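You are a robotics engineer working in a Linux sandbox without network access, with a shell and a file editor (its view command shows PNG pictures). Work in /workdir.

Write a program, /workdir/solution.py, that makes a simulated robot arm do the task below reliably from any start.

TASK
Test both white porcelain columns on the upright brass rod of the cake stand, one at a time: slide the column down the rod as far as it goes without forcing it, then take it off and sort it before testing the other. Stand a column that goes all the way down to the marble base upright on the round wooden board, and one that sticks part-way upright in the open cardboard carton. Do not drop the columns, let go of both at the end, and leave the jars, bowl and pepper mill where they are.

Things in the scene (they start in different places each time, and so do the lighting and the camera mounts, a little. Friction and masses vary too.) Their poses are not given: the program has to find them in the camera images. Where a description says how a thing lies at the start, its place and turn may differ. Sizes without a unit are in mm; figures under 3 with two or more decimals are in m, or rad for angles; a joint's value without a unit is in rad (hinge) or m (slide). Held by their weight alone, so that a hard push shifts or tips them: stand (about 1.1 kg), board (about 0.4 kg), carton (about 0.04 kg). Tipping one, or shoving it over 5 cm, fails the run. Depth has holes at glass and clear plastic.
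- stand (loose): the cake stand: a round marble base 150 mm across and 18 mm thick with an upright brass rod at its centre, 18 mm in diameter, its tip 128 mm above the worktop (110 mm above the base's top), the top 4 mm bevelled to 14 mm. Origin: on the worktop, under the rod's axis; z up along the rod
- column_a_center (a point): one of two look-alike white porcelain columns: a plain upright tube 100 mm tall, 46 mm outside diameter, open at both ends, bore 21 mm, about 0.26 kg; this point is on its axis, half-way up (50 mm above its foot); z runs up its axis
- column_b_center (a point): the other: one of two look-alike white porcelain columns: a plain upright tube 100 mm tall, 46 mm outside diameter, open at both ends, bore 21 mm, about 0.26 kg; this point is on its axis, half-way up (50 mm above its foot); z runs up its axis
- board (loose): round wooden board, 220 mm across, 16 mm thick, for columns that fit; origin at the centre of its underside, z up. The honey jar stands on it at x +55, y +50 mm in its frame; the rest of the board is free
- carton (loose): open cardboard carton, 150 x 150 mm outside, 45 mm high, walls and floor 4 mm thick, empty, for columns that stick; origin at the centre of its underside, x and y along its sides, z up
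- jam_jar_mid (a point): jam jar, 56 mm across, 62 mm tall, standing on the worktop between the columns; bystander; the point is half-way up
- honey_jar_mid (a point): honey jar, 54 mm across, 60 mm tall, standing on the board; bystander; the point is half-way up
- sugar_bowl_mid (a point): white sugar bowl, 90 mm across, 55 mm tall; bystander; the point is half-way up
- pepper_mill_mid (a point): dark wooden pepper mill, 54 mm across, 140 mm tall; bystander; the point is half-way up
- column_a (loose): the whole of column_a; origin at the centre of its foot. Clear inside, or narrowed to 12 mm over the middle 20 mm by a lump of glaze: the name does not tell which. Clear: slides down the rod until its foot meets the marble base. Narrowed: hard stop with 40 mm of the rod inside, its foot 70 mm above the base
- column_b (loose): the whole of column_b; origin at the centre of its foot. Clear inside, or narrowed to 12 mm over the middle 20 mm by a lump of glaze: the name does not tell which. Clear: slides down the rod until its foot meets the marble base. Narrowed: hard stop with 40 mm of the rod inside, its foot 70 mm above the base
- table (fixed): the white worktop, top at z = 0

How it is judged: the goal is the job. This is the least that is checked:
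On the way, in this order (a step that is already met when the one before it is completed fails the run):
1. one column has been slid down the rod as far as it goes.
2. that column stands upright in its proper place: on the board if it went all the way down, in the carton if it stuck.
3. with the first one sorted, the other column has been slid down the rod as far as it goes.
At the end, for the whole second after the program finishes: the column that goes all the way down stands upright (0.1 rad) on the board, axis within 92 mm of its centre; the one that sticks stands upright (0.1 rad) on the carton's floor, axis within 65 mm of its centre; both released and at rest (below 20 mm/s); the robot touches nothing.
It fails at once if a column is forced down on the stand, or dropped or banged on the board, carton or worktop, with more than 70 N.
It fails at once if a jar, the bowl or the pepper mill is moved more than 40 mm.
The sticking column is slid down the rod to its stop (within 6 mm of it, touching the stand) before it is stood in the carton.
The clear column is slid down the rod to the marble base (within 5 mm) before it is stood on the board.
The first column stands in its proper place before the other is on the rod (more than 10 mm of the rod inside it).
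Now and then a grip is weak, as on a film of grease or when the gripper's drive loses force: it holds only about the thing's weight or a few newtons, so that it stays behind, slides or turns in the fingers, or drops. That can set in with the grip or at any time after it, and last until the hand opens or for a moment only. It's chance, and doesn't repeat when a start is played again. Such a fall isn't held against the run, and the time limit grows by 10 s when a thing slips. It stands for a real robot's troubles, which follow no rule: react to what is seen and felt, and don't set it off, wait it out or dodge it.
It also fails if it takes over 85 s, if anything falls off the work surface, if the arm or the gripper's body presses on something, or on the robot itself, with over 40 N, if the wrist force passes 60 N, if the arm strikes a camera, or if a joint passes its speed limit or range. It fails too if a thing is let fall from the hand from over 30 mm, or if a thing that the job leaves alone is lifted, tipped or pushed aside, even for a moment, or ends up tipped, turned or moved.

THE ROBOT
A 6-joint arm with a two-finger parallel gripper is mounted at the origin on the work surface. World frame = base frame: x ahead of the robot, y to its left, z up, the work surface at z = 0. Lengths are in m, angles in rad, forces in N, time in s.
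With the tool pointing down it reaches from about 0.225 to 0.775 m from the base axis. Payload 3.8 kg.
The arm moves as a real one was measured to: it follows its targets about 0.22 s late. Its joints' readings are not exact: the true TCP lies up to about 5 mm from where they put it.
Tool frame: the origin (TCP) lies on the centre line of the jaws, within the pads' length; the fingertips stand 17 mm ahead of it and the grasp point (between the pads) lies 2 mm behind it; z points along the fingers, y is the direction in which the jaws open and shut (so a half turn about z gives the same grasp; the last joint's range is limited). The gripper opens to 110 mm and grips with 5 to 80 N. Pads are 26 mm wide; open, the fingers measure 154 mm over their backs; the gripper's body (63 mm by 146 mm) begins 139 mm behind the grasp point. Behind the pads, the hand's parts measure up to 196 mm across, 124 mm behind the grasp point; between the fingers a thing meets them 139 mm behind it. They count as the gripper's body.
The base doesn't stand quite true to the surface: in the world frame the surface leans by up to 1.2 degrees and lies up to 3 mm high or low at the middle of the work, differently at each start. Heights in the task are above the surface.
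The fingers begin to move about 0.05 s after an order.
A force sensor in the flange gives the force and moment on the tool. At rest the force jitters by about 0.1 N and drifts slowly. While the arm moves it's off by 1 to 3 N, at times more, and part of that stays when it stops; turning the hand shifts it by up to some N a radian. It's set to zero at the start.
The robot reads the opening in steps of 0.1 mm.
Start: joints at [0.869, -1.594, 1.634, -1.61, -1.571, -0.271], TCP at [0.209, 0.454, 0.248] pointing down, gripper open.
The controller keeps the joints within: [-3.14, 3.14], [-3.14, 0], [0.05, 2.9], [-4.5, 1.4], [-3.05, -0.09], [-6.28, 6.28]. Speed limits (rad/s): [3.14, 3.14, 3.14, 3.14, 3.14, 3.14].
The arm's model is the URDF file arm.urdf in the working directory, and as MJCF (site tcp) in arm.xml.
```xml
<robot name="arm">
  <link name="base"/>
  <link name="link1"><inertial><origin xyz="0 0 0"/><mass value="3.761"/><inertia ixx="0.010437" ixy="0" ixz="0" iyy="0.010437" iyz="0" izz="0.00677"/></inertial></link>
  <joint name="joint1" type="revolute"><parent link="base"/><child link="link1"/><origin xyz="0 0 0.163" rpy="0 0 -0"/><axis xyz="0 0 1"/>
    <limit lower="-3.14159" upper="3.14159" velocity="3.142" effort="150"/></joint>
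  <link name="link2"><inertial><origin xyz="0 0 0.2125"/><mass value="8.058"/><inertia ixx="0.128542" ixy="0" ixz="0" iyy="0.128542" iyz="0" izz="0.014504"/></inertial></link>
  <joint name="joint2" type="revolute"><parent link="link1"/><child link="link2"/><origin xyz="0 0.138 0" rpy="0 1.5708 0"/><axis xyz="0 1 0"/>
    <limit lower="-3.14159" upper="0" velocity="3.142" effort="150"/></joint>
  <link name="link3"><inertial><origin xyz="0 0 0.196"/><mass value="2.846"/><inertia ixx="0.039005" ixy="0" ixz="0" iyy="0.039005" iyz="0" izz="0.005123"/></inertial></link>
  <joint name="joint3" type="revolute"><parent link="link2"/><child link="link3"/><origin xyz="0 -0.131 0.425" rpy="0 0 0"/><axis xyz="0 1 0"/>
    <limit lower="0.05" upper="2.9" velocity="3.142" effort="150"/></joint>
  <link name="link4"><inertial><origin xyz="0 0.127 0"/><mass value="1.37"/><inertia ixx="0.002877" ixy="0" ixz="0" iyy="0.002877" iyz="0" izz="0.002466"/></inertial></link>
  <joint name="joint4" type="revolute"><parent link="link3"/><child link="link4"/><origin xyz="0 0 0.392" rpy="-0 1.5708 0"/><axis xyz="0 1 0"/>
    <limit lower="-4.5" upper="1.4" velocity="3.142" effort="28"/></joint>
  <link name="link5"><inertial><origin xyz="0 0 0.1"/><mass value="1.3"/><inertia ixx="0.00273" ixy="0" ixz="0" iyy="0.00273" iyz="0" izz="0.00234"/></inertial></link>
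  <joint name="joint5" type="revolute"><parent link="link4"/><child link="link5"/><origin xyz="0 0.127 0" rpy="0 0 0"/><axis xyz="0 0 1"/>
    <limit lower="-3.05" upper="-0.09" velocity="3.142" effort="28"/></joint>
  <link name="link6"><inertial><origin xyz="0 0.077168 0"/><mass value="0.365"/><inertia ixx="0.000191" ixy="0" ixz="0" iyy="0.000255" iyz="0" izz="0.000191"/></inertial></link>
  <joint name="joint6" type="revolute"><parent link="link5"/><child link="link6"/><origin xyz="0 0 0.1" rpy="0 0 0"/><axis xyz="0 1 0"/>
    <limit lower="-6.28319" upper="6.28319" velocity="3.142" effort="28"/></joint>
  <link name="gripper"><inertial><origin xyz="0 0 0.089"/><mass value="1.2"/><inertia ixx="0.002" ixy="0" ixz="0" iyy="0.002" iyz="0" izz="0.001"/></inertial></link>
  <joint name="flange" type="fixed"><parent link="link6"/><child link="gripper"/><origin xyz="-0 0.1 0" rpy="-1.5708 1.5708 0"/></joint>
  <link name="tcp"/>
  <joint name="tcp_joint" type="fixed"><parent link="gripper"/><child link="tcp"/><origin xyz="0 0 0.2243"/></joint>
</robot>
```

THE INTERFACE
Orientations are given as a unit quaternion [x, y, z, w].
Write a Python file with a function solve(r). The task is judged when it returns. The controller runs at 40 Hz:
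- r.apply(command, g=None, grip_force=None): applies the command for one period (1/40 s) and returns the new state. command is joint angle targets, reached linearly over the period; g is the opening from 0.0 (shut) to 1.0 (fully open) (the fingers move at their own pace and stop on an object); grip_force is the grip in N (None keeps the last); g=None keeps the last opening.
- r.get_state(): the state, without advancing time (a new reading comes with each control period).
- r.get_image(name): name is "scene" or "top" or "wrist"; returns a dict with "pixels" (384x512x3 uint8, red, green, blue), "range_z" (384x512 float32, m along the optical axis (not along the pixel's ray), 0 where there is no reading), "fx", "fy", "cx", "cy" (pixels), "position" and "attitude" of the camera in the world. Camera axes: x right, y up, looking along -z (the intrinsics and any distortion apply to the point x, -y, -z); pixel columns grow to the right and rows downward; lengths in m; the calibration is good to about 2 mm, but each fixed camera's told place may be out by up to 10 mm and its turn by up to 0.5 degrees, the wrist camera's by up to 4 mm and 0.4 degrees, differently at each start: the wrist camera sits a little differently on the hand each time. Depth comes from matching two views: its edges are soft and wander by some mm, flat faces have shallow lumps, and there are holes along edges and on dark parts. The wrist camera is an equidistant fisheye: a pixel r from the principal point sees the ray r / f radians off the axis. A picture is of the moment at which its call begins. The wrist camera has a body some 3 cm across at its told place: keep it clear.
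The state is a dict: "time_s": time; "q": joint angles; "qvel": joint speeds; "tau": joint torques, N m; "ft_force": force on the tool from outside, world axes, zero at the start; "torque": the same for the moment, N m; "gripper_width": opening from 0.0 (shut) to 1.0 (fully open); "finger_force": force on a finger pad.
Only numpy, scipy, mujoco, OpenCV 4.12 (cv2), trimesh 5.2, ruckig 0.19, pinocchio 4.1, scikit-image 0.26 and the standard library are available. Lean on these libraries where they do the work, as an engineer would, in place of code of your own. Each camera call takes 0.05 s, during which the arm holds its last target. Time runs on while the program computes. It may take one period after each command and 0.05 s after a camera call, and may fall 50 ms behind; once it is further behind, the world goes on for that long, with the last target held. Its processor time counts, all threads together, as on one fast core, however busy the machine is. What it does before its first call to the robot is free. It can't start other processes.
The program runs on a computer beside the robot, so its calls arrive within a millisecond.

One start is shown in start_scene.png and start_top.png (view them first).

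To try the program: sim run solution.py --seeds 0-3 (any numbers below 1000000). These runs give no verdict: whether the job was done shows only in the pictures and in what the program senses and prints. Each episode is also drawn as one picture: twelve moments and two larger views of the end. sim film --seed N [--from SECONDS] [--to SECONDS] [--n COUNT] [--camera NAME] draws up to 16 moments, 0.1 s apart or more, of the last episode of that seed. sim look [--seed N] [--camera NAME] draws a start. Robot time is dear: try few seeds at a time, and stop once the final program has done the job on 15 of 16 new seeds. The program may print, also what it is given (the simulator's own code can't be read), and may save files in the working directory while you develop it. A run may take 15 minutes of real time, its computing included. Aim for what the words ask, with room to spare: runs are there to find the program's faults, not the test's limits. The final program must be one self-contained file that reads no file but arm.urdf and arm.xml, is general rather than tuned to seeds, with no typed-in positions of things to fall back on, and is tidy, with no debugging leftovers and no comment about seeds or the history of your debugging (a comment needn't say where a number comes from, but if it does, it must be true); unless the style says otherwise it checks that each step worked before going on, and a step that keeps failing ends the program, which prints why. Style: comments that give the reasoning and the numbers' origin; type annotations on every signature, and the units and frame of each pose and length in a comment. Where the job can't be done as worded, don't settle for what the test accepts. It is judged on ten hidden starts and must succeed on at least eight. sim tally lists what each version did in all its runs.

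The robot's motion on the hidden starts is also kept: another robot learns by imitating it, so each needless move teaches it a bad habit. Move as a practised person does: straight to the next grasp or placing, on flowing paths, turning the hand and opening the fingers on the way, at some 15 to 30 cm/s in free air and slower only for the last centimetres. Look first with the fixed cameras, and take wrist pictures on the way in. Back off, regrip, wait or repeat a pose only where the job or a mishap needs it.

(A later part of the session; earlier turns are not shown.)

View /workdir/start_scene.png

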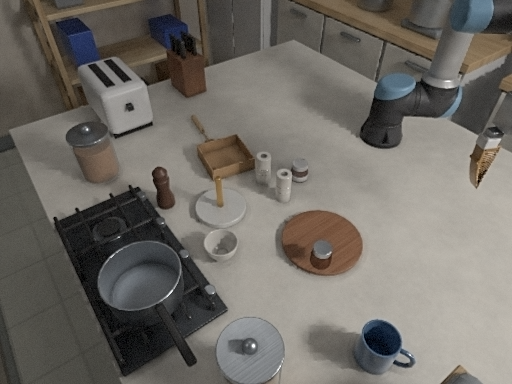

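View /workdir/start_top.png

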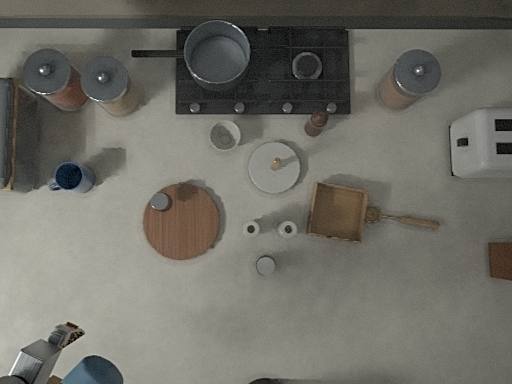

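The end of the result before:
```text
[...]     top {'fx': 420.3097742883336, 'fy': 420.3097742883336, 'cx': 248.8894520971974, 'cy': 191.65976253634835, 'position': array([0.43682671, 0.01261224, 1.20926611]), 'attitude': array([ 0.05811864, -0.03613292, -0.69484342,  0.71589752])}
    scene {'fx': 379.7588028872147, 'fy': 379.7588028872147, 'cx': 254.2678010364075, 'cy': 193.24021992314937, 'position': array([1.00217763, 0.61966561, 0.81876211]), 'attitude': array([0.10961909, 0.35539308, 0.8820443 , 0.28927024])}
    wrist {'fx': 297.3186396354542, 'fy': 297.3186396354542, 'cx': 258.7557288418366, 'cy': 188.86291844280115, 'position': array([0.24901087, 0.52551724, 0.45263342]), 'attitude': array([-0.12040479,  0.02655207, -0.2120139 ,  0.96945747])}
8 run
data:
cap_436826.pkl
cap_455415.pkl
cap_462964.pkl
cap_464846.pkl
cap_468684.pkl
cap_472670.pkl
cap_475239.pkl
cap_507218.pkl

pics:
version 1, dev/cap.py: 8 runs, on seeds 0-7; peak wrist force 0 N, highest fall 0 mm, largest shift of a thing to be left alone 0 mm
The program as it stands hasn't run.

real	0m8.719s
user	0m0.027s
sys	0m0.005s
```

```bash
cd /workdir; i=0; for n in 475239 472670 462964 455415 468684 464846 507218 436826; do mv data/cap_$n.pkl data/s$i.pkl; i=$((i+1)); done
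cat > dev/v.py <<'E'
import pickle,numpy as np,cv2
from scipy.spatial.transform import Rotation as R
def cloud(im):
    v,u=np.mgrid[:384,:512]; z=im['range_z']
    p=np.stack([(u-im['cx'])/im['fx']*z,-(v-im['cy'])/im['fy']*z,-z],-1)
    return p@R.from_quat(im['attitude']).as_matrix().T+im['position']
T=[];H=[];S=[];SH=[]
for i in range(8):
    d=pickle.load(open(f'data/s{i}.pkl','rb'))
    for n,A,B,sl in(('top',T,H,np.s_[80:320,110:430]),('scene',S,SH,np.s_[80:320,90:410])):
        im=d[n];P=cloud(im)
        h=cv2.applyColorMap(np.clip((P[...,2]+.02)/.17*255,0,255).astype('u1'),cv2.COLORMAP_TURBO);h[im['range_z']==0]=0
        A.append(cv2.resize(im['pixels'][sl][...,::-1],None,fx=1.5,fy=1.5));B.append(cv2.resize(h[sl],None,fx=1.5,fy=1.5,interpolation=0))
for nm,A,B in(('t',T,H),('s',S,SH)):
    cv2.imwrite(f'dev/{nm}.png',np.vstack([np.hstack(A[:4]),np.hstack(B[:4]),np.hstack(A[4:]),np.hstack(B[4:])]))
E
python3 dev/v.py
```

View /workdir/dev/t.png

View /workdir/dev/s.png

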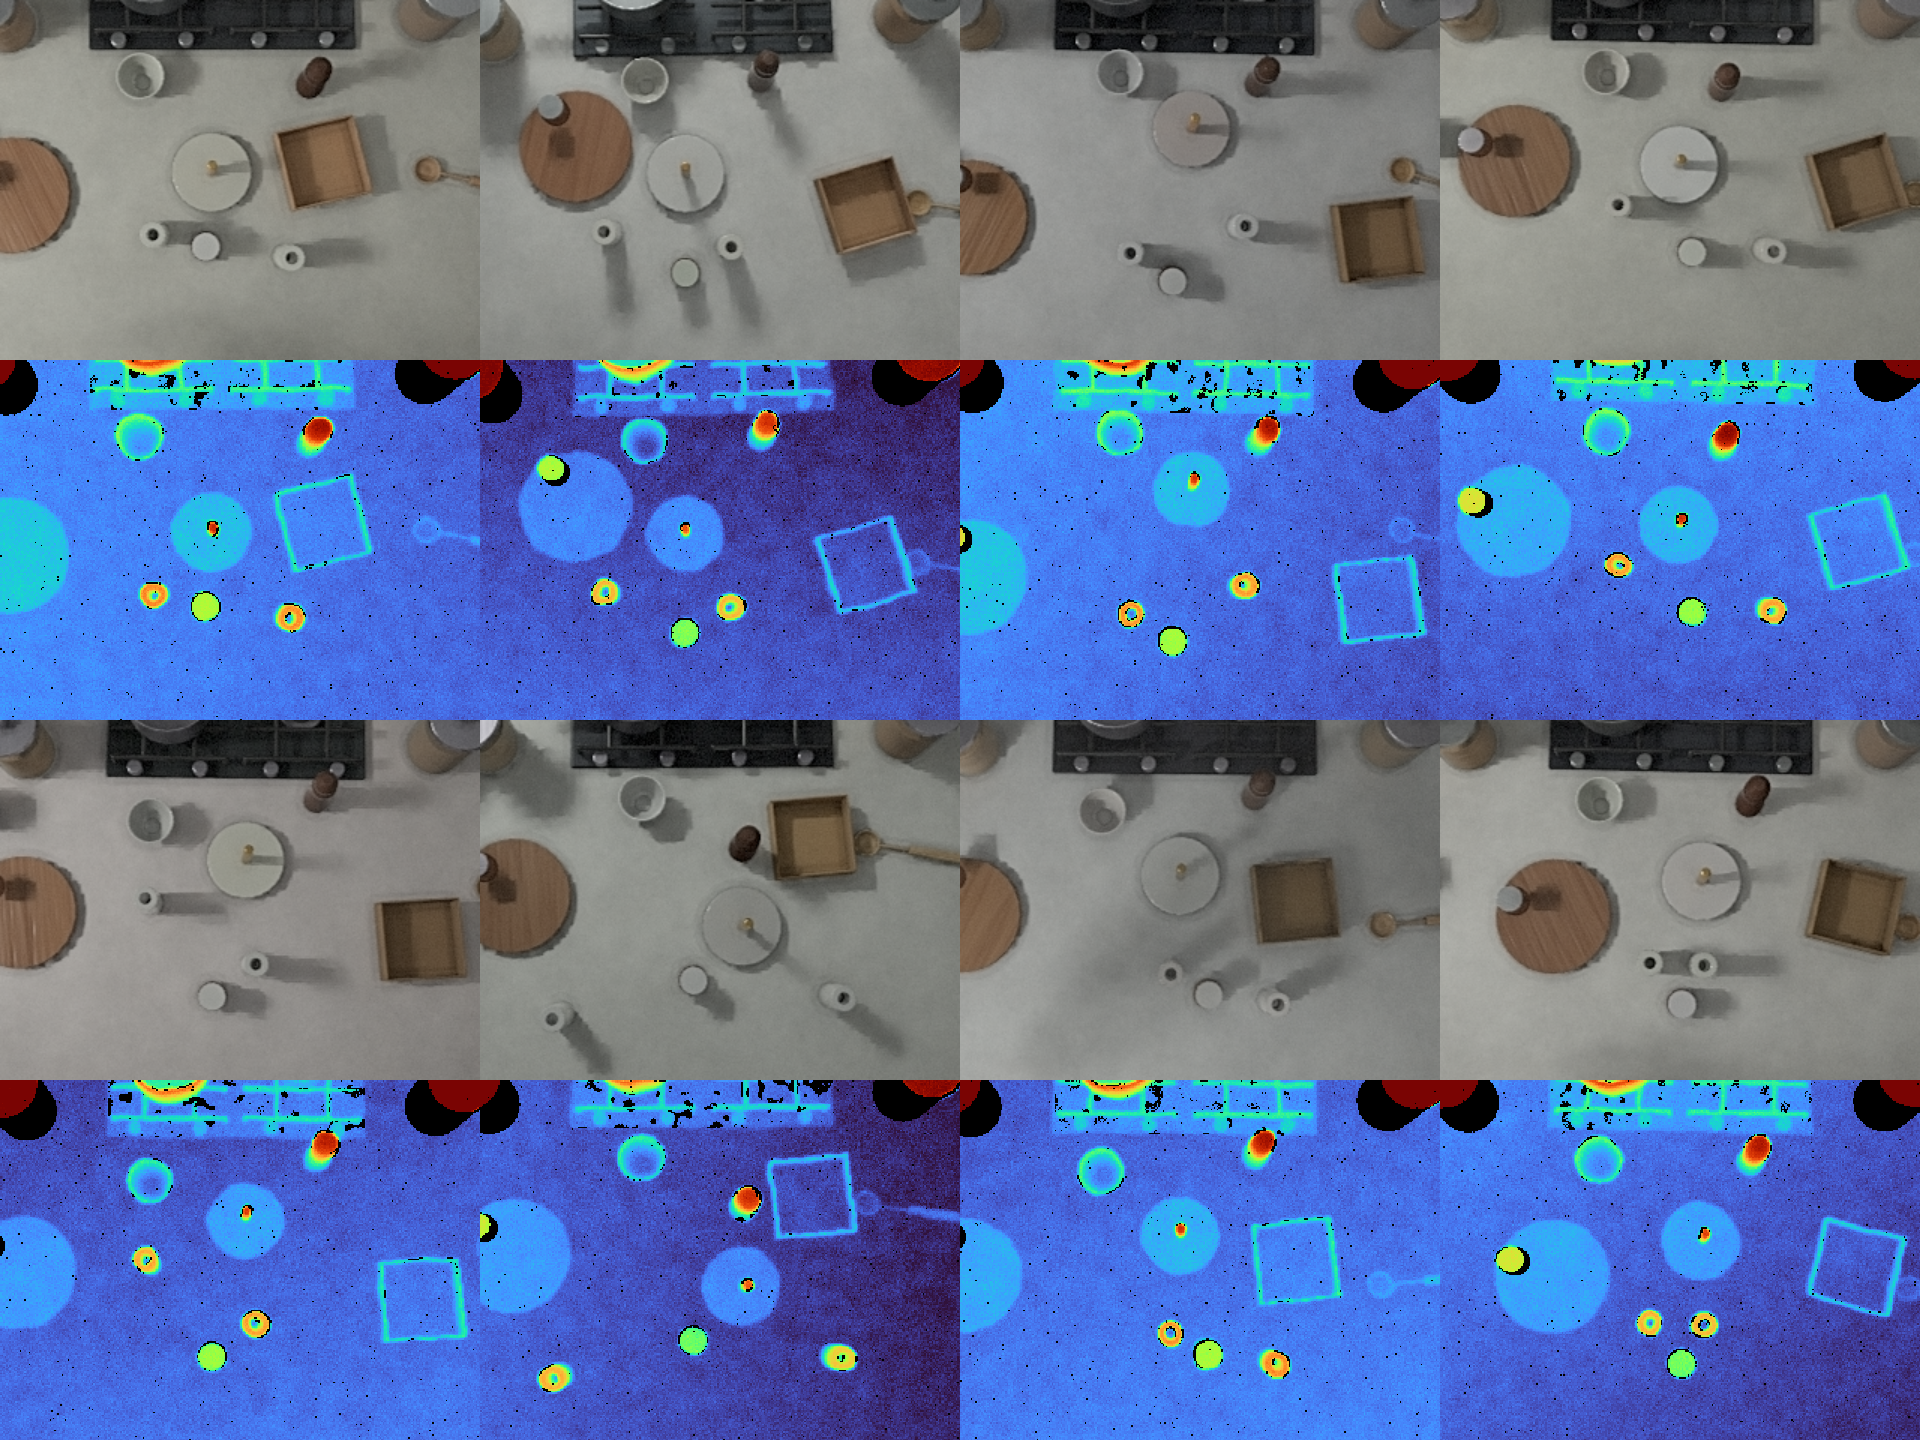

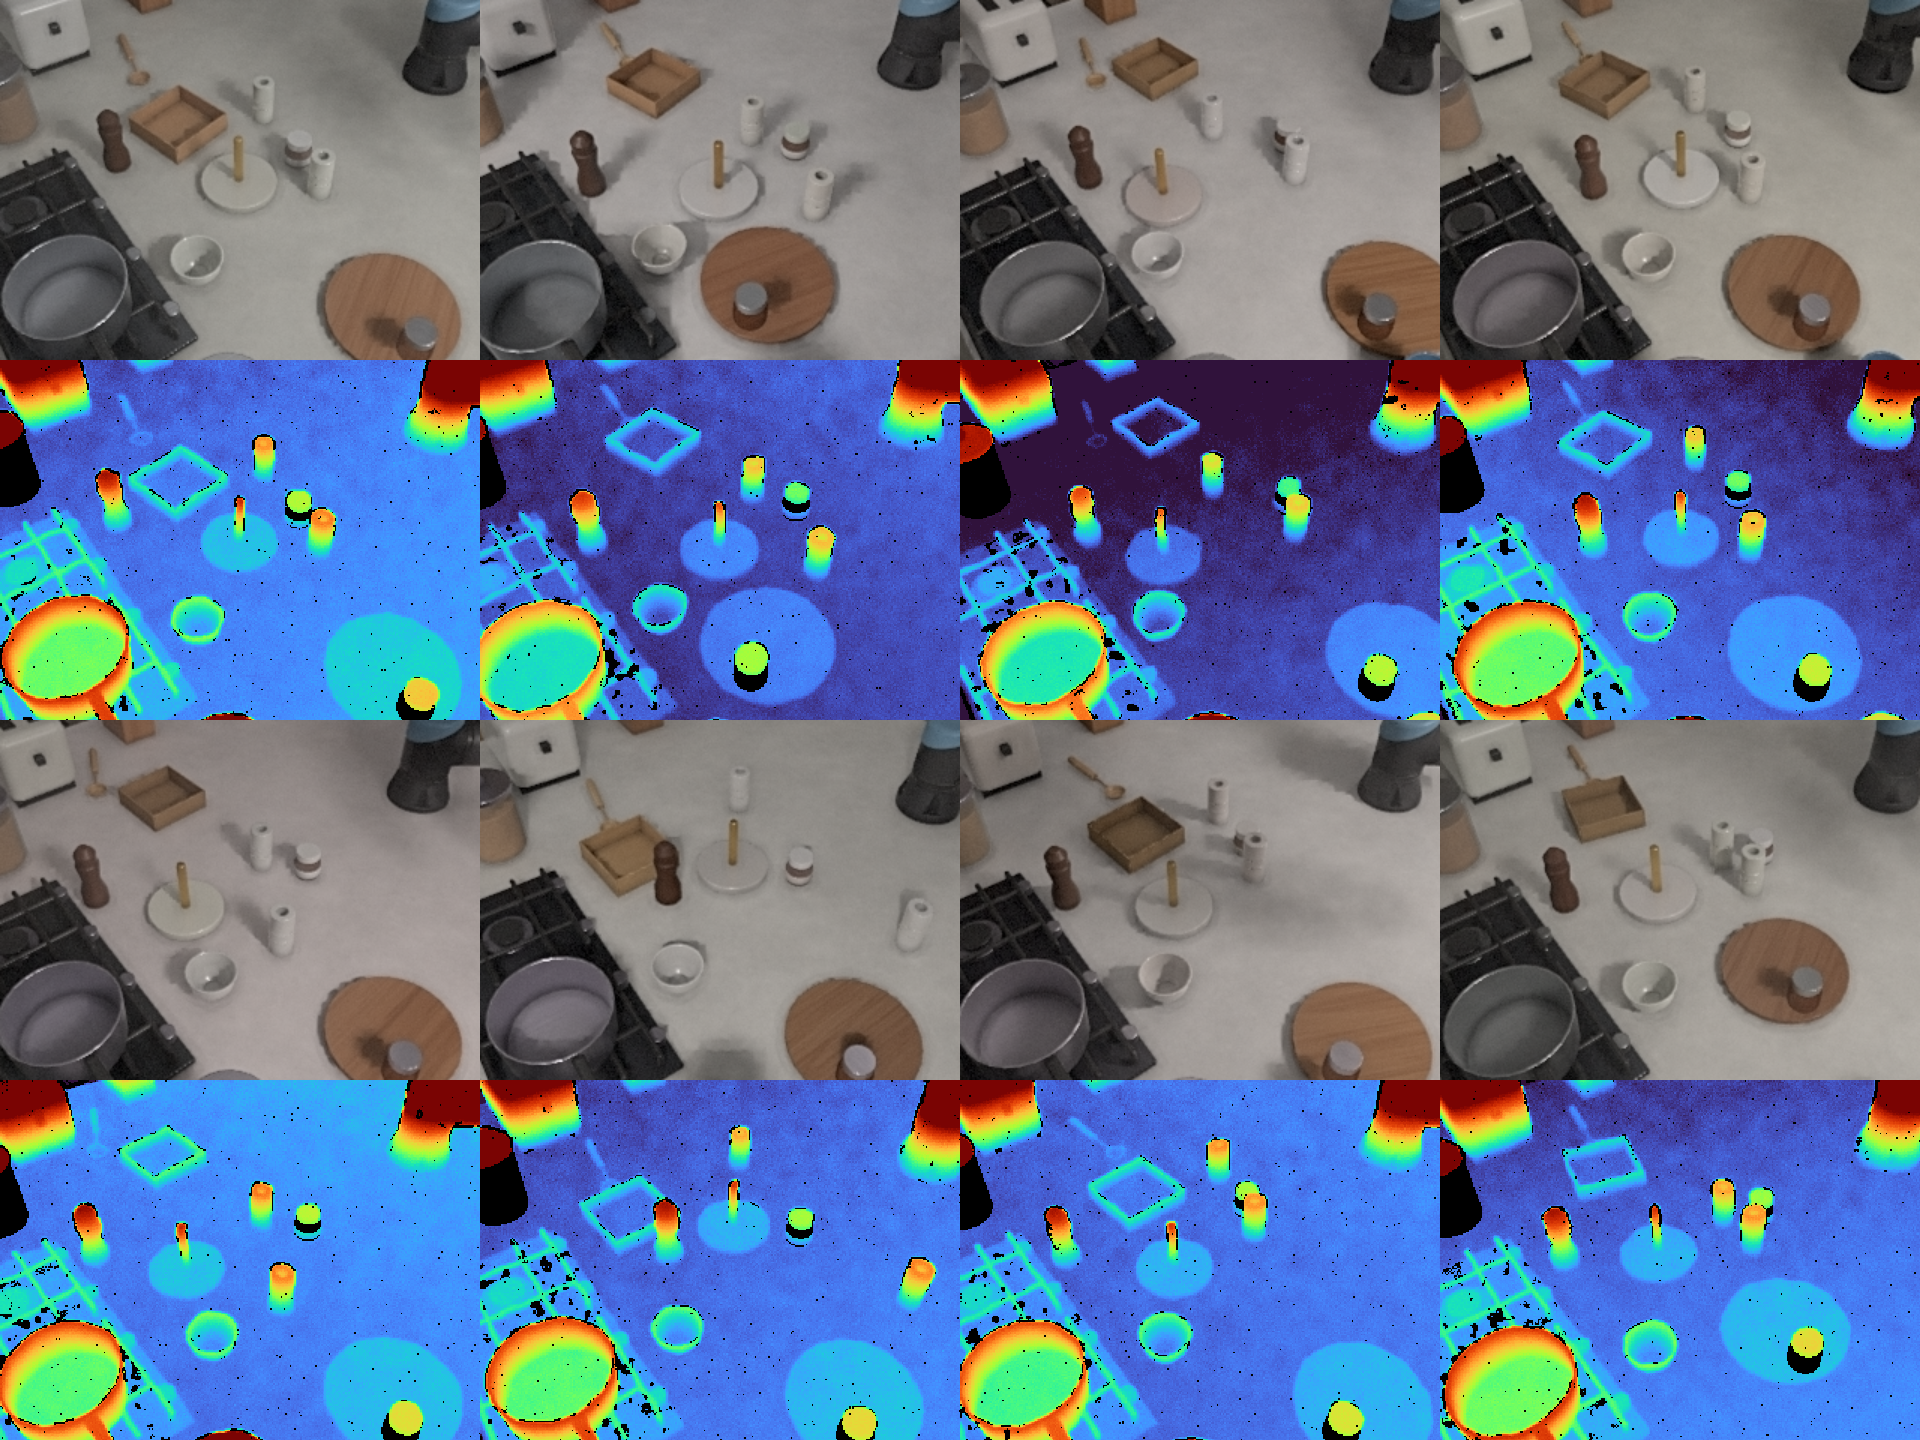

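```bash
cd /workdir; cat > dev/v2.py <<'E'
import pickle,numpy as np,cv2,mujoco
from scipy.spatial.transform import Rotation as R
np.set_printoptions(precision=4,suppress=True)
d=pickle.load(open('data/s0.pkl','rb'));im=d['wrist']
m=mujoco.MjModel.from_xml_path('arm.xml');D=mujoco.MjData(m);D.qpos[:]=d['s']['q'];mujoco.mj_kinematics(m,D)
p=D.site_xpos[0];Rt=D.site_xmat[0].reshape(3,3);print(p,Rt)
print(Rt.T@(im['position']-p),'\n',Rt.T@R.from_quat(im['attitude']).as_matrix())
h=cv2.applyColorMap(np.clip(im['range_z']/.5*255,0,255).astype('u1'),cv2.COLORMAP_TURBO)
cv2.imwrite('dev/w.png',cv2.resize(np.hstack([im['pixels'][...,::-1],h]),None,fx=1.8,fy=1.8))
def cloud(im,fish):
    v,u=np.mgrid[:384,:512]; z=im['range_z'];x=(u-im['cx'])/im['fx'];y=(v-im['cy'])/im['fy']
    if fish:
        r=np.hypot(x,y);k=np.tan(r)/r;x=x*k;y=y*k
    return np.stack([x*z,-y*z,-z],-1)@R.from_quat(im['attitude']).as_matrix().T+im['position']
out=[]
for i in range(8):
  d=pickle.load(open(f'data/s{i}.pkl','rb'));row=[]
  for n in('top','scene','wrist'):
    P=cloud(d[n],n=='wrist');ok=(d[n]['range_z']>0)&(abs(P[...,2])<.05)&(P[...,0]>0)&(P[...,0]<.8)&(abs(P[...,1])<.7)
    Q=P[ok];A=np.c_[Q[:,0]-.5,Q[:,1],np.ones(len(Q))];w=np.ones(len(Q),bool)
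    for t in(.02,.01,.006,.005,.005):
        c=np.linalg.lstsq(A[w],Q[w,2],rcond=None)[0];e=Q[:,2]-A@c;w=abs(e)<t
    print(i,n,np.degrees(c[:2]),c[2]*1e3,e[w].std()*1e3)
    E=P[...,2]-(c[0]*(P[...,0]-.5)+c[1]*P[...,1]+c[2]);row.append(cv2.applyColorMap(np.clip(E/.006*128+128,0,255).astype('u1'),cv2.COLORMAP_TURBO))
  out.append(np.hstack(row))
cv2.imwrite('dev/r.png',np.vstack(out[:3]))
E
python3 dev/v2.py
```

View /workdir/dev/w.png

View /workdir/dev/r.png

```text
[0.2088 0.4543 0.2481] [[-0.4176 -0.9086 -0.    ]
 [-0.9086  0.4176 -0.    ]
 [ 0.      0.     -1.    ]]
[-0.0815 -0.0068 -0.2045] 
 [[-0.0001 -0.9696 -0.2447]
 [-1.      0.0002 -0.0004]
 [ 0.0004  0.2447 -0.9696]]
0 top [-0.1022  0.729 ] 5.698457579740686 2.229531255960759
0 scene [-0.3687  0.9921] 6.5002655203537625 1.8566537893657624
0 wrist [-0.3556  0.5364] 5.891692389452499 0.9174009151477484
1 top [-1.0937  0.3807] -6.7335386602285 2.2694989703072217
1 scene [-0.8512  0.1998] -7.6344612491437465 1.8012890172203988
1 wrist [-1.0875 -0.2778] 4.246615724089803 0.9017983413237768
2 top [0.4007 0.8714] 3.1001488050672905 2.2625957890164035
2 scene [0.2527 1.2832] -15.041482610005065 1.8891603709683389
2 wrist [0.3478 0.5806] 1.0811094152773366 0.900984080628351
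3 top [1.0725 0.006 ] 1.8341183546253579 2.2586402742138216
3 scene [1.302  0.1627] -5.649349655306204 1.8507410334864207
3 wrist [0.9165 0.1628] -0.879357705294538 0.9194614386555654
4 top [-0.844  -0.1835] -0.034177598245876246 2.2779616888604215
4 scene [-0.9141 -0.1347] 9.118123824033432 1.856744398215715
4 wrist [-0.8032 -0.4312] 3.8022062230140987 0.9063183884506103
5 top [-0.0427  1.0124] -7.584341789823221 2.253585895340773
5 scene [-0.2331  0.8006] 2.502375384029462 1.8588756262048296
5 wrist [-0.0046  0.8307] -1.9500015789553033 0.9134040514528309
6 top [-0.7407 -0.1698] 4.1521954706738375 2.2586511265028895
6 scene [-0.5927  0.2529] 3.299885733059077 1.8750448068141832
6 wrist [-0.9887 -0.0236] 7.728669579315329 0.911247893474237
7 top [0.8928 0.8605] -3.351025510409458 2.2409380716261373
7 scene [0.2684 1.075 ] 1.5504506005872656 1.7811075185450336
7 wrist [0.4915 0.5359] 3.7338503086393047 0.9063661038994648
```

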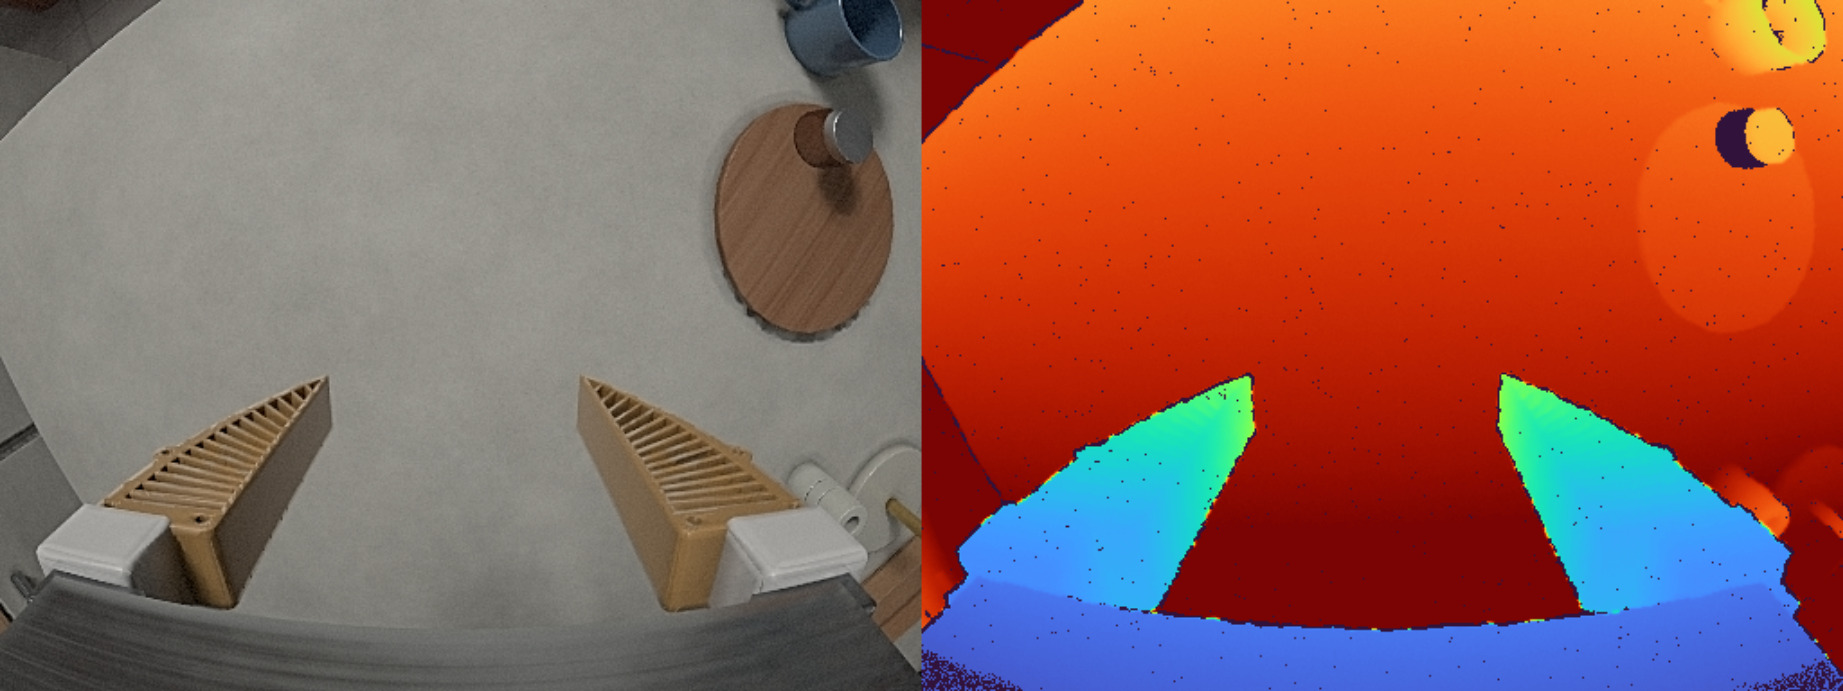

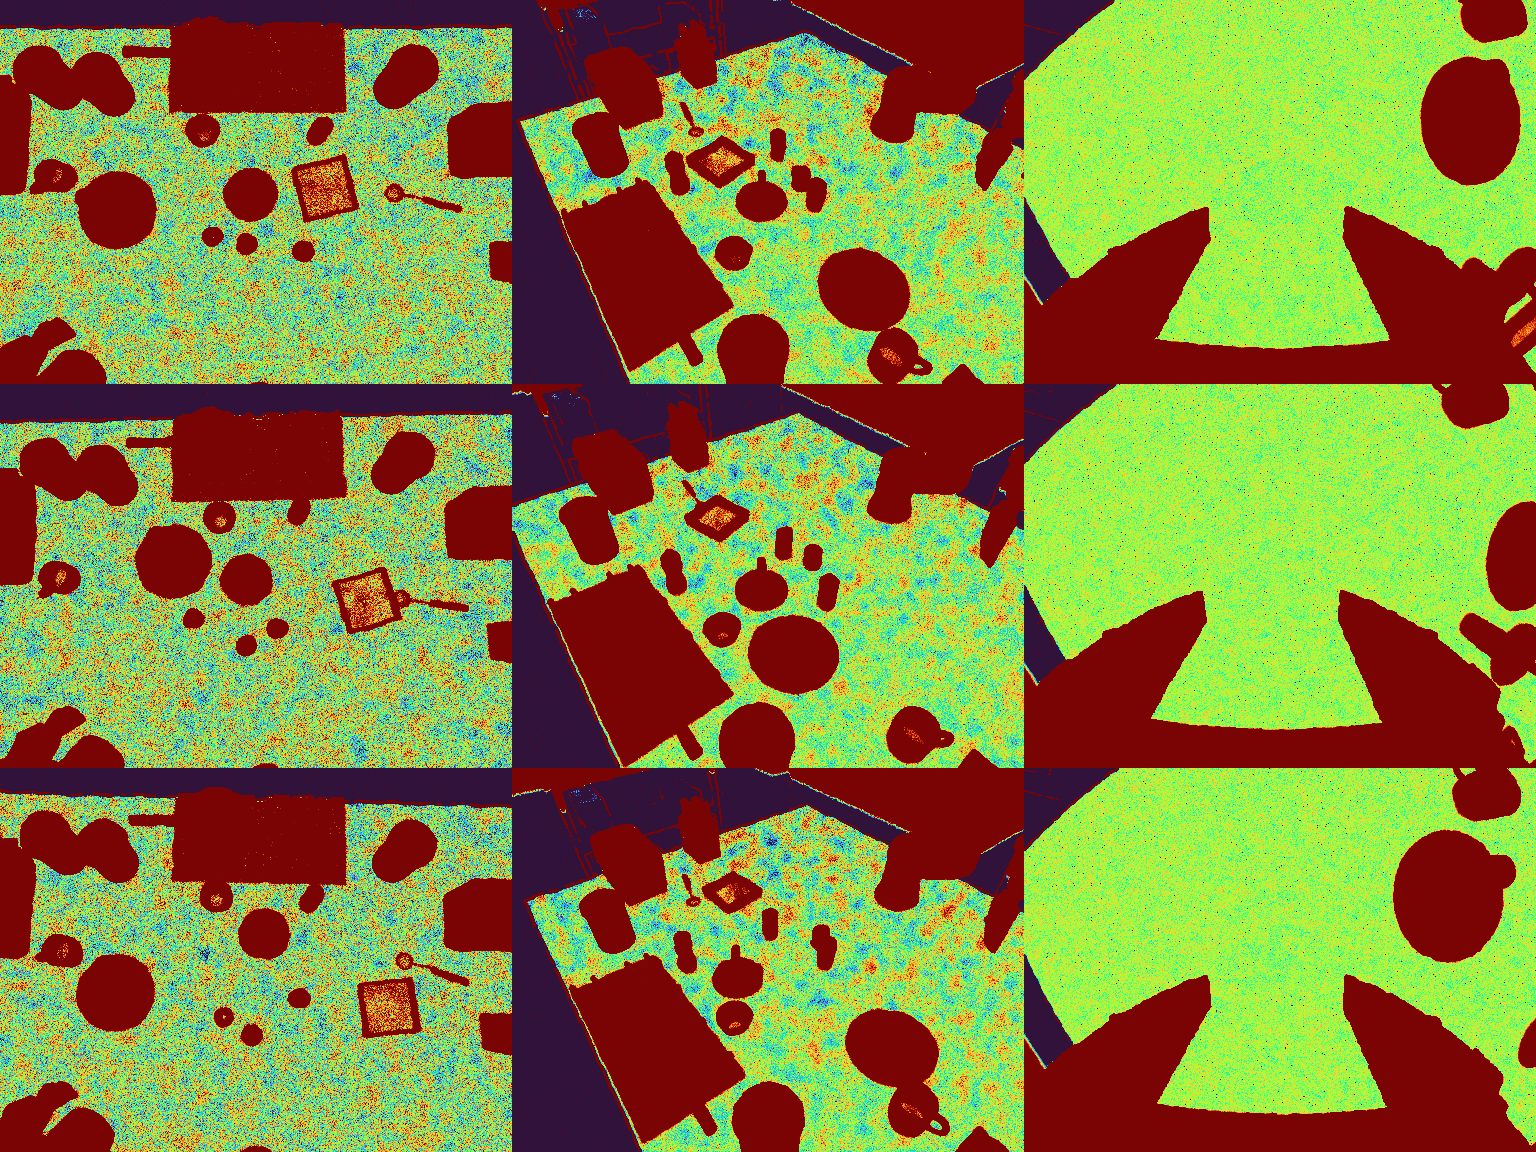

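```bash
cd /workdir; cat > dev/v3.py <<'E'
import pickle,numpy as np,cv2,mujoco
from scipy.spatial.transform import Rotation as R
np.set_printoptions(precision=1,suppress=True,linewidth=200)
m=mujoco.MjModel.from_xml_path('arm.xml');D=mujoco.MjData(m)
def cloud(im):
    v,u=np.mgrid[:384,:512]; z=im['range_z'];x=(u-im['cx'])/im['fx'];y=(v-im['cy'])/im['fy']
    r=np.hypot(x,y);k=np.tan(r)/r;x=x*k;y=y*k
    return np.stack([x*z,-y*z,-z],-1)@R.from_quat(im['attitude']).as_matrix().T+im['position']
for i in range(8):
    d=pickle.load(open(f'data/s{i}.pkl','rb'));im=d['wrist'];D.qpos[:]=d['s']['q'];mujoco.mj_kinematics(m,D)
    P=((cloud(im)-D.site_xpos[0])@D.site_xmat[0].reshape(3,3))[im['range_z']>0]*1e3
    P=P[(P[:,2]<30)&(abs(P[:,0])<50)]
    o=[]
    for sg in(1,-1):
      for z0,z1 in((-70,-45),(-45,-20),(-20,5)):
        Q=P[(P[:,1]*sg>30)&(P[:,2]>z0)&(P[:,2]<z1)]
        o+=[np.median(Q[abs(Q[:,0])<6,1]),np.median(Q[Q[:,1]*sg>60,0]),np.percentile(Q[:,1]*sg,98)]
      o.append(np.percentile(P[P[:,1]*sg>30,2],99.97))
    print(np.array(o))
    if i==0:
        c=np.zeros((700,1500,3),'u1')
        c[np.clip((P[:,2]*3+600).astype(int),0,699),np.clip((P[:,1]*3+400).astype(int),0,999)]=255
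        c[np.clip((P[:,2]*3+600).astype(int),0,699),np.clip((P[:,0]*3+1200).astype(int),0,1499)]=255
        cv2.imwrite('dev/f.png',c)
E
python3 dev/v3.py; python3 -c "import matplotlib; print(matplotlib.__version__)"
```

View /workdir/dev/f.png

```text
[ 53.3 -10.1  96.3  53.3  -9.6  85.2  53.3  -9.2  83.9  27.1 -56.5 -10.5  94.1 -56.2 -10.   91.1 -56.   -9.5  77.4  26.6]
[ 57.5 -10.5  94.8  57.3 -10.   90.3  57.6  -9.3  82.4  27.8 -52.8 -10.9  91.  -52.5 -10.5  82.3 -52.9 -10.1  74.5  26.2]
[ 54.2  -9.5  91.   54.1  -9.1  85.6  54.2  -8.6  74.2  25.9 -56.1  -9.1  93.7 -55.9  -8.7  87.  -56.3  -8.2  77.6  20.6]
[ 54.5 -12.3  91.7  54.6 -11.8  85.   54.6 -11.5  74.7  27.2 -55.6 -12.6  92.7 -55.6 -12.1  84.3 -55.5 -11.6  91.2  24.7]
[ 54.4 -13.   92.8  54.6 -12.3  90.   54.7 -11.7  91.2  26.1 -55.7 -13.6  94.2 -55.4 -13.   84.6 -55.2 -12.1  79.9  26.7]
[ 53.7 -15.2  90.6  53.8 -14.6  85.5  54.1 -13.9  84.2  26.1 -56.7 -14.8  93.6 -56.7 -14.4  94.4 -56.8 -13.8  88.   27.8]
[ 53.5 -11.8  89.8  53.8 -11.2  84.3  53.7 -10.7  83.1  24.8 -56.6 -12.1  95.8 -56.9 -11.5  90.  -56.5 -11.   75.8  26.6]
[ 55.8 -11.5  93.1  55.7 -10.9  91.7  55.8 -10.3  78.5  26.2 -54.6 -12.2  92.8 -54.8 -11.8  88.9 -54.6 -11.   83.7  23.5]
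Traceback (most recent call last):
  File "<string>", line 1, in <module>
    import matplotlib; print(matplotlib.__version__)
    ^^^^^^^^^^^^^^^^^
ModuleNotFoundError: No module named 'matplotlib'
```

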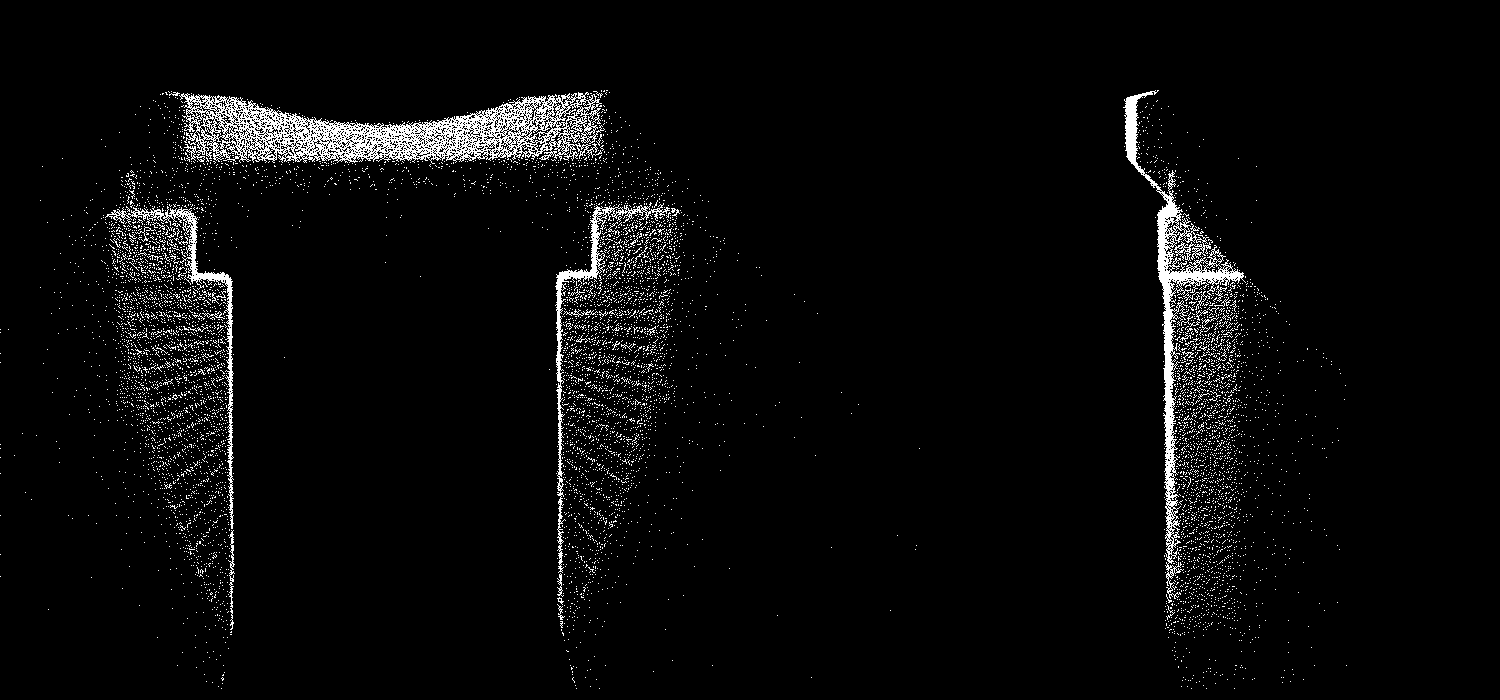

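```bash
cd /workdir; cat > dev/base.py <<'E'
from __future__ import annotations
import cv2, mujoco, numpy as np
from scipy.spatial.transform import Rotation
cv2.setNumThreads(1)
DT=.025
class Kin:
    def __init__(s):
        s.m=mujoco.MjModel.from_xml_path('arm.xml');s.d=mujoco.MjData(s.m)
    def fk(s,q):
        s.d.qpos[:]=q;mujoco.mj_kinematics(s.m,s.d);return s.d.site_xpos[0].copy(),s.d.site_xmat[0].reshape(3,3).copy()
    def ik(s,p,R,q):
        q=q.copy();J=np.zeros((6,6))
        for _ in range(20):
            a,B=s.fk(q);e=np.r_[p-a,cv2.Rodrigues(R@B.T)[0].ravel()]
            if abs(e).max()<1e-5:break
            mujoco.mj_comPos(s.m,s.d);mujoco.mj_jacSite(s.m,s.d,J[:3],J[3:],0)
            q+=np.linalg.solve(J.T@J+1e-6*np.eye(6),J.T@e)
        return q
def cloud(im,fish=False):
    v,u=np.mgrid[:384,:512]; z=im['range_z'];x=(u-im['cx'])/im['fx'];y=(v-im['cy'])/im['fy']
    if fish:
        r=np.hypot(x,y);k=np.tan(r)/r;x=x*k;y=y*k
    return np.stack([x*z,-y*z,-z],-1)@Rotation.from_quat(im['attitude']).as_matrix().T+im['position']
def plane(P):
    Q=P[::5,::5].reshape(-1,3);Q=Q[abs(Q[:,2])<.04];A=np.c_[Q[:,:2],np.ones(len(Q))];w=np.ones(len(Q),bool)
    for t in(.02,.01,.006,.005,.005):
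        c=np.linalg.lstsq(A[w],Q[w,2],rcond=None)[0];w=abs(Q[:,2]-A@c)<t
    return c
E
cat > dev/log.py <<'E'

import pickle as _pk, time as _tm
class _Proxy:
    def __init__(s,r): s.r=r;s.S=[];s.I=[]
    def apply(s,c,g=None,grip_force=None):
        st=s.r.apply(c,g,grip_force);s.S.append((np.array(c),g,grip_force,st));return st
    def get_state(s): return s.r.get_state()
    def get_image(s,n):
        st=s.r.get_state();im=s.r.get_image(n);s.I.append((n,st,im));return im
_solve=solve
def solve(r):
    p=_Proxy(r)
    try:_solve(p)
    finally:
        p.get_image('top');p.get_image('scene')
        k=[i for i in p.I if i[0]=='top'][0][2]['position'][0]
        f='/workdir/data/log_%d.pkl'%int(k*1e6);print('LOG',f,'t=%.1f'%r.get_state()['time_s'])
        _pk.dump((p.S,p.I),open(f,'wb'))
E
cat > dev/e1_body.py <<'E'
K=Kin()
def solve(r):
    ims={n:r.get_image(n) for n in('top','scene','wrist')}
    Ps={n:cloud(ims[n],n=='wrist') for n in ims};cs={n:plane(Ps[n]) for n in ims}
    c=np.mean(list(cs.values()),0);Rw=Rotation.from_rotvec([c[1],-c[0],0]).as_matrix();tw=np.array([0,0,-.5*c[0]])
    def lev(im,fish):
        P=(cloud(im,fish)-tw)@Rw;c=plane(P);o=(im['position']-tw)@Rw
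        P=(P-o)@Rotation.from_rotvec([c[1],-c[0],0]).as_matrix()+o;dz=c@[o[0],o[1],1];P[...,2]-=dz;P[im['range_z']==0]=9;return P,dz
    P,_=lev(ims['top'],0)
    n,L=cv2.connectedComponents(((P[...,2]>.085)&(P[...,2]<.15)).astype('u1'));cols=[]
    for i in range(1,n):
        Q=P[L==i];m=Q.mean(0)
        if not(.2<m[0]<.68 and abs(m[1])<.35):continue
        if len(Q)>70 and Q[:,2].max()<.115:cols.append(m)
        elif 15<len(Q)<110:rod=m
    print(cols,rod)
    q=r.get_state()['q'];p,R=K.fk(q);cur=np.r_[(p-tw)@Rw,np.arctan2(-R[1,0],-R[0,0])]
    def cmd(x,g=None,f=None):
        nonlocal q
        q=K.ik(Rw@x[:3]+tw,Rw@Rotation.from_euler('z',x[3]).as_matrix()@np.diag([-1,1,-1]),q);return r.apply(q,g,f)
    def mv(x,T,g=None,f=None,hold=.5,pic=()):
        nonlocal cur
        x=np.array(x);N=int(T/DT)
        for i in range(1,N+int(hold/DT)):
            s=min(i/N,1);cmd(cur+(x-cur)*s**3*(10-15*s+6*s*s),g,f)
            if i in pic:r.get_image('wrist')
        cur=x
    def find(xy,z0,z1,rad):
        P,dz=lev(r.get_image('wrist'),1);xy=xy[:2]
        for _ in range(3):
            Q=P[(np.linalg.norm(P[...,:2]-xy,axis=-1)<rad)&(P[...,2]>z0)&(P[...,2]<z1)];xy=Q[:,:2].mean(0)
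        print('find',xy,np.median(Q[:,2]),len(Q),dz);return xy,dz
    c=max(cols,key=lambda c:c[1]);yaw=.7
    mv([c[0],c[1],.17,yaw],2,.75,pic=(40,60))
    xy,dz=find(c,.095,.11,.035)
    mv([*xy,.07+dz,yaw],1.);find(xy,.095,.11,.028)
    mv(cur,.3,0,30,hold=.7);r.get_image('wrist')
    mv([*xy,.22+dz,yaw],1.2,pic=(25,));r.get_image('wrist')
    mv([rod[0]-.06,rod[1],.215+dz,0],1.5,pic=(40,))
    rxy,dz=find(rod,.122,.134,.022)
    mv([*rxy,.21+dz,0],.8);r.get_image('wrist');r.get_image('scene')
    f0=r.get_state()['ft_force']
    while cur[2]>.083+dz:
        cur[2]-=.012*DT;s=cmd(cur)
        if s['ft_force'][2]-f0[2]>5:break
    print(cur,dz);mv(cur+[0,0,.002,0],.05,hold=.8);r.get_image('wrist')
    mv([*rxy,.22+dz,0],1.5);r.get_image('wrist')
E
cat dev/base.py dev/e1_body.py dev/log.py > dev/e1.py; sim run dev/e1.py --seeds 1-1
```

```text
seed 1: ran (15.2 s)
  peaks (forces smoothed over 0.04 s; joint_speed as a share of its limit): {'wrist_N': 4.37, 'joint_speed': 0.22}
  printed:
    [array([0.47513907, 0.19683825, 0.09623568]), array([ 0.4447513 , -0.02971694,  0.09589079])] [0.58286082 0.04931037 0.11589035]
    find [0.47892923 0.18874871] 0.09945157295205835 1200 0.002255681519491891
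    find [0.47967113 0.18848012] 0.09947718698994056 2685 0.002392802485640762
    find [0.5898489  0.04233933] 0.12740392758114324 208 0.0030831682854800552
    [0.5898489  0.04233933 0.20798317 0.        ] 0.0030831682854800552
    LOG /workdir/data/log_472670.pkl t=13.9
seed 1 drawn, picture: /workdir/pics/film_9_1.png
1 run
```

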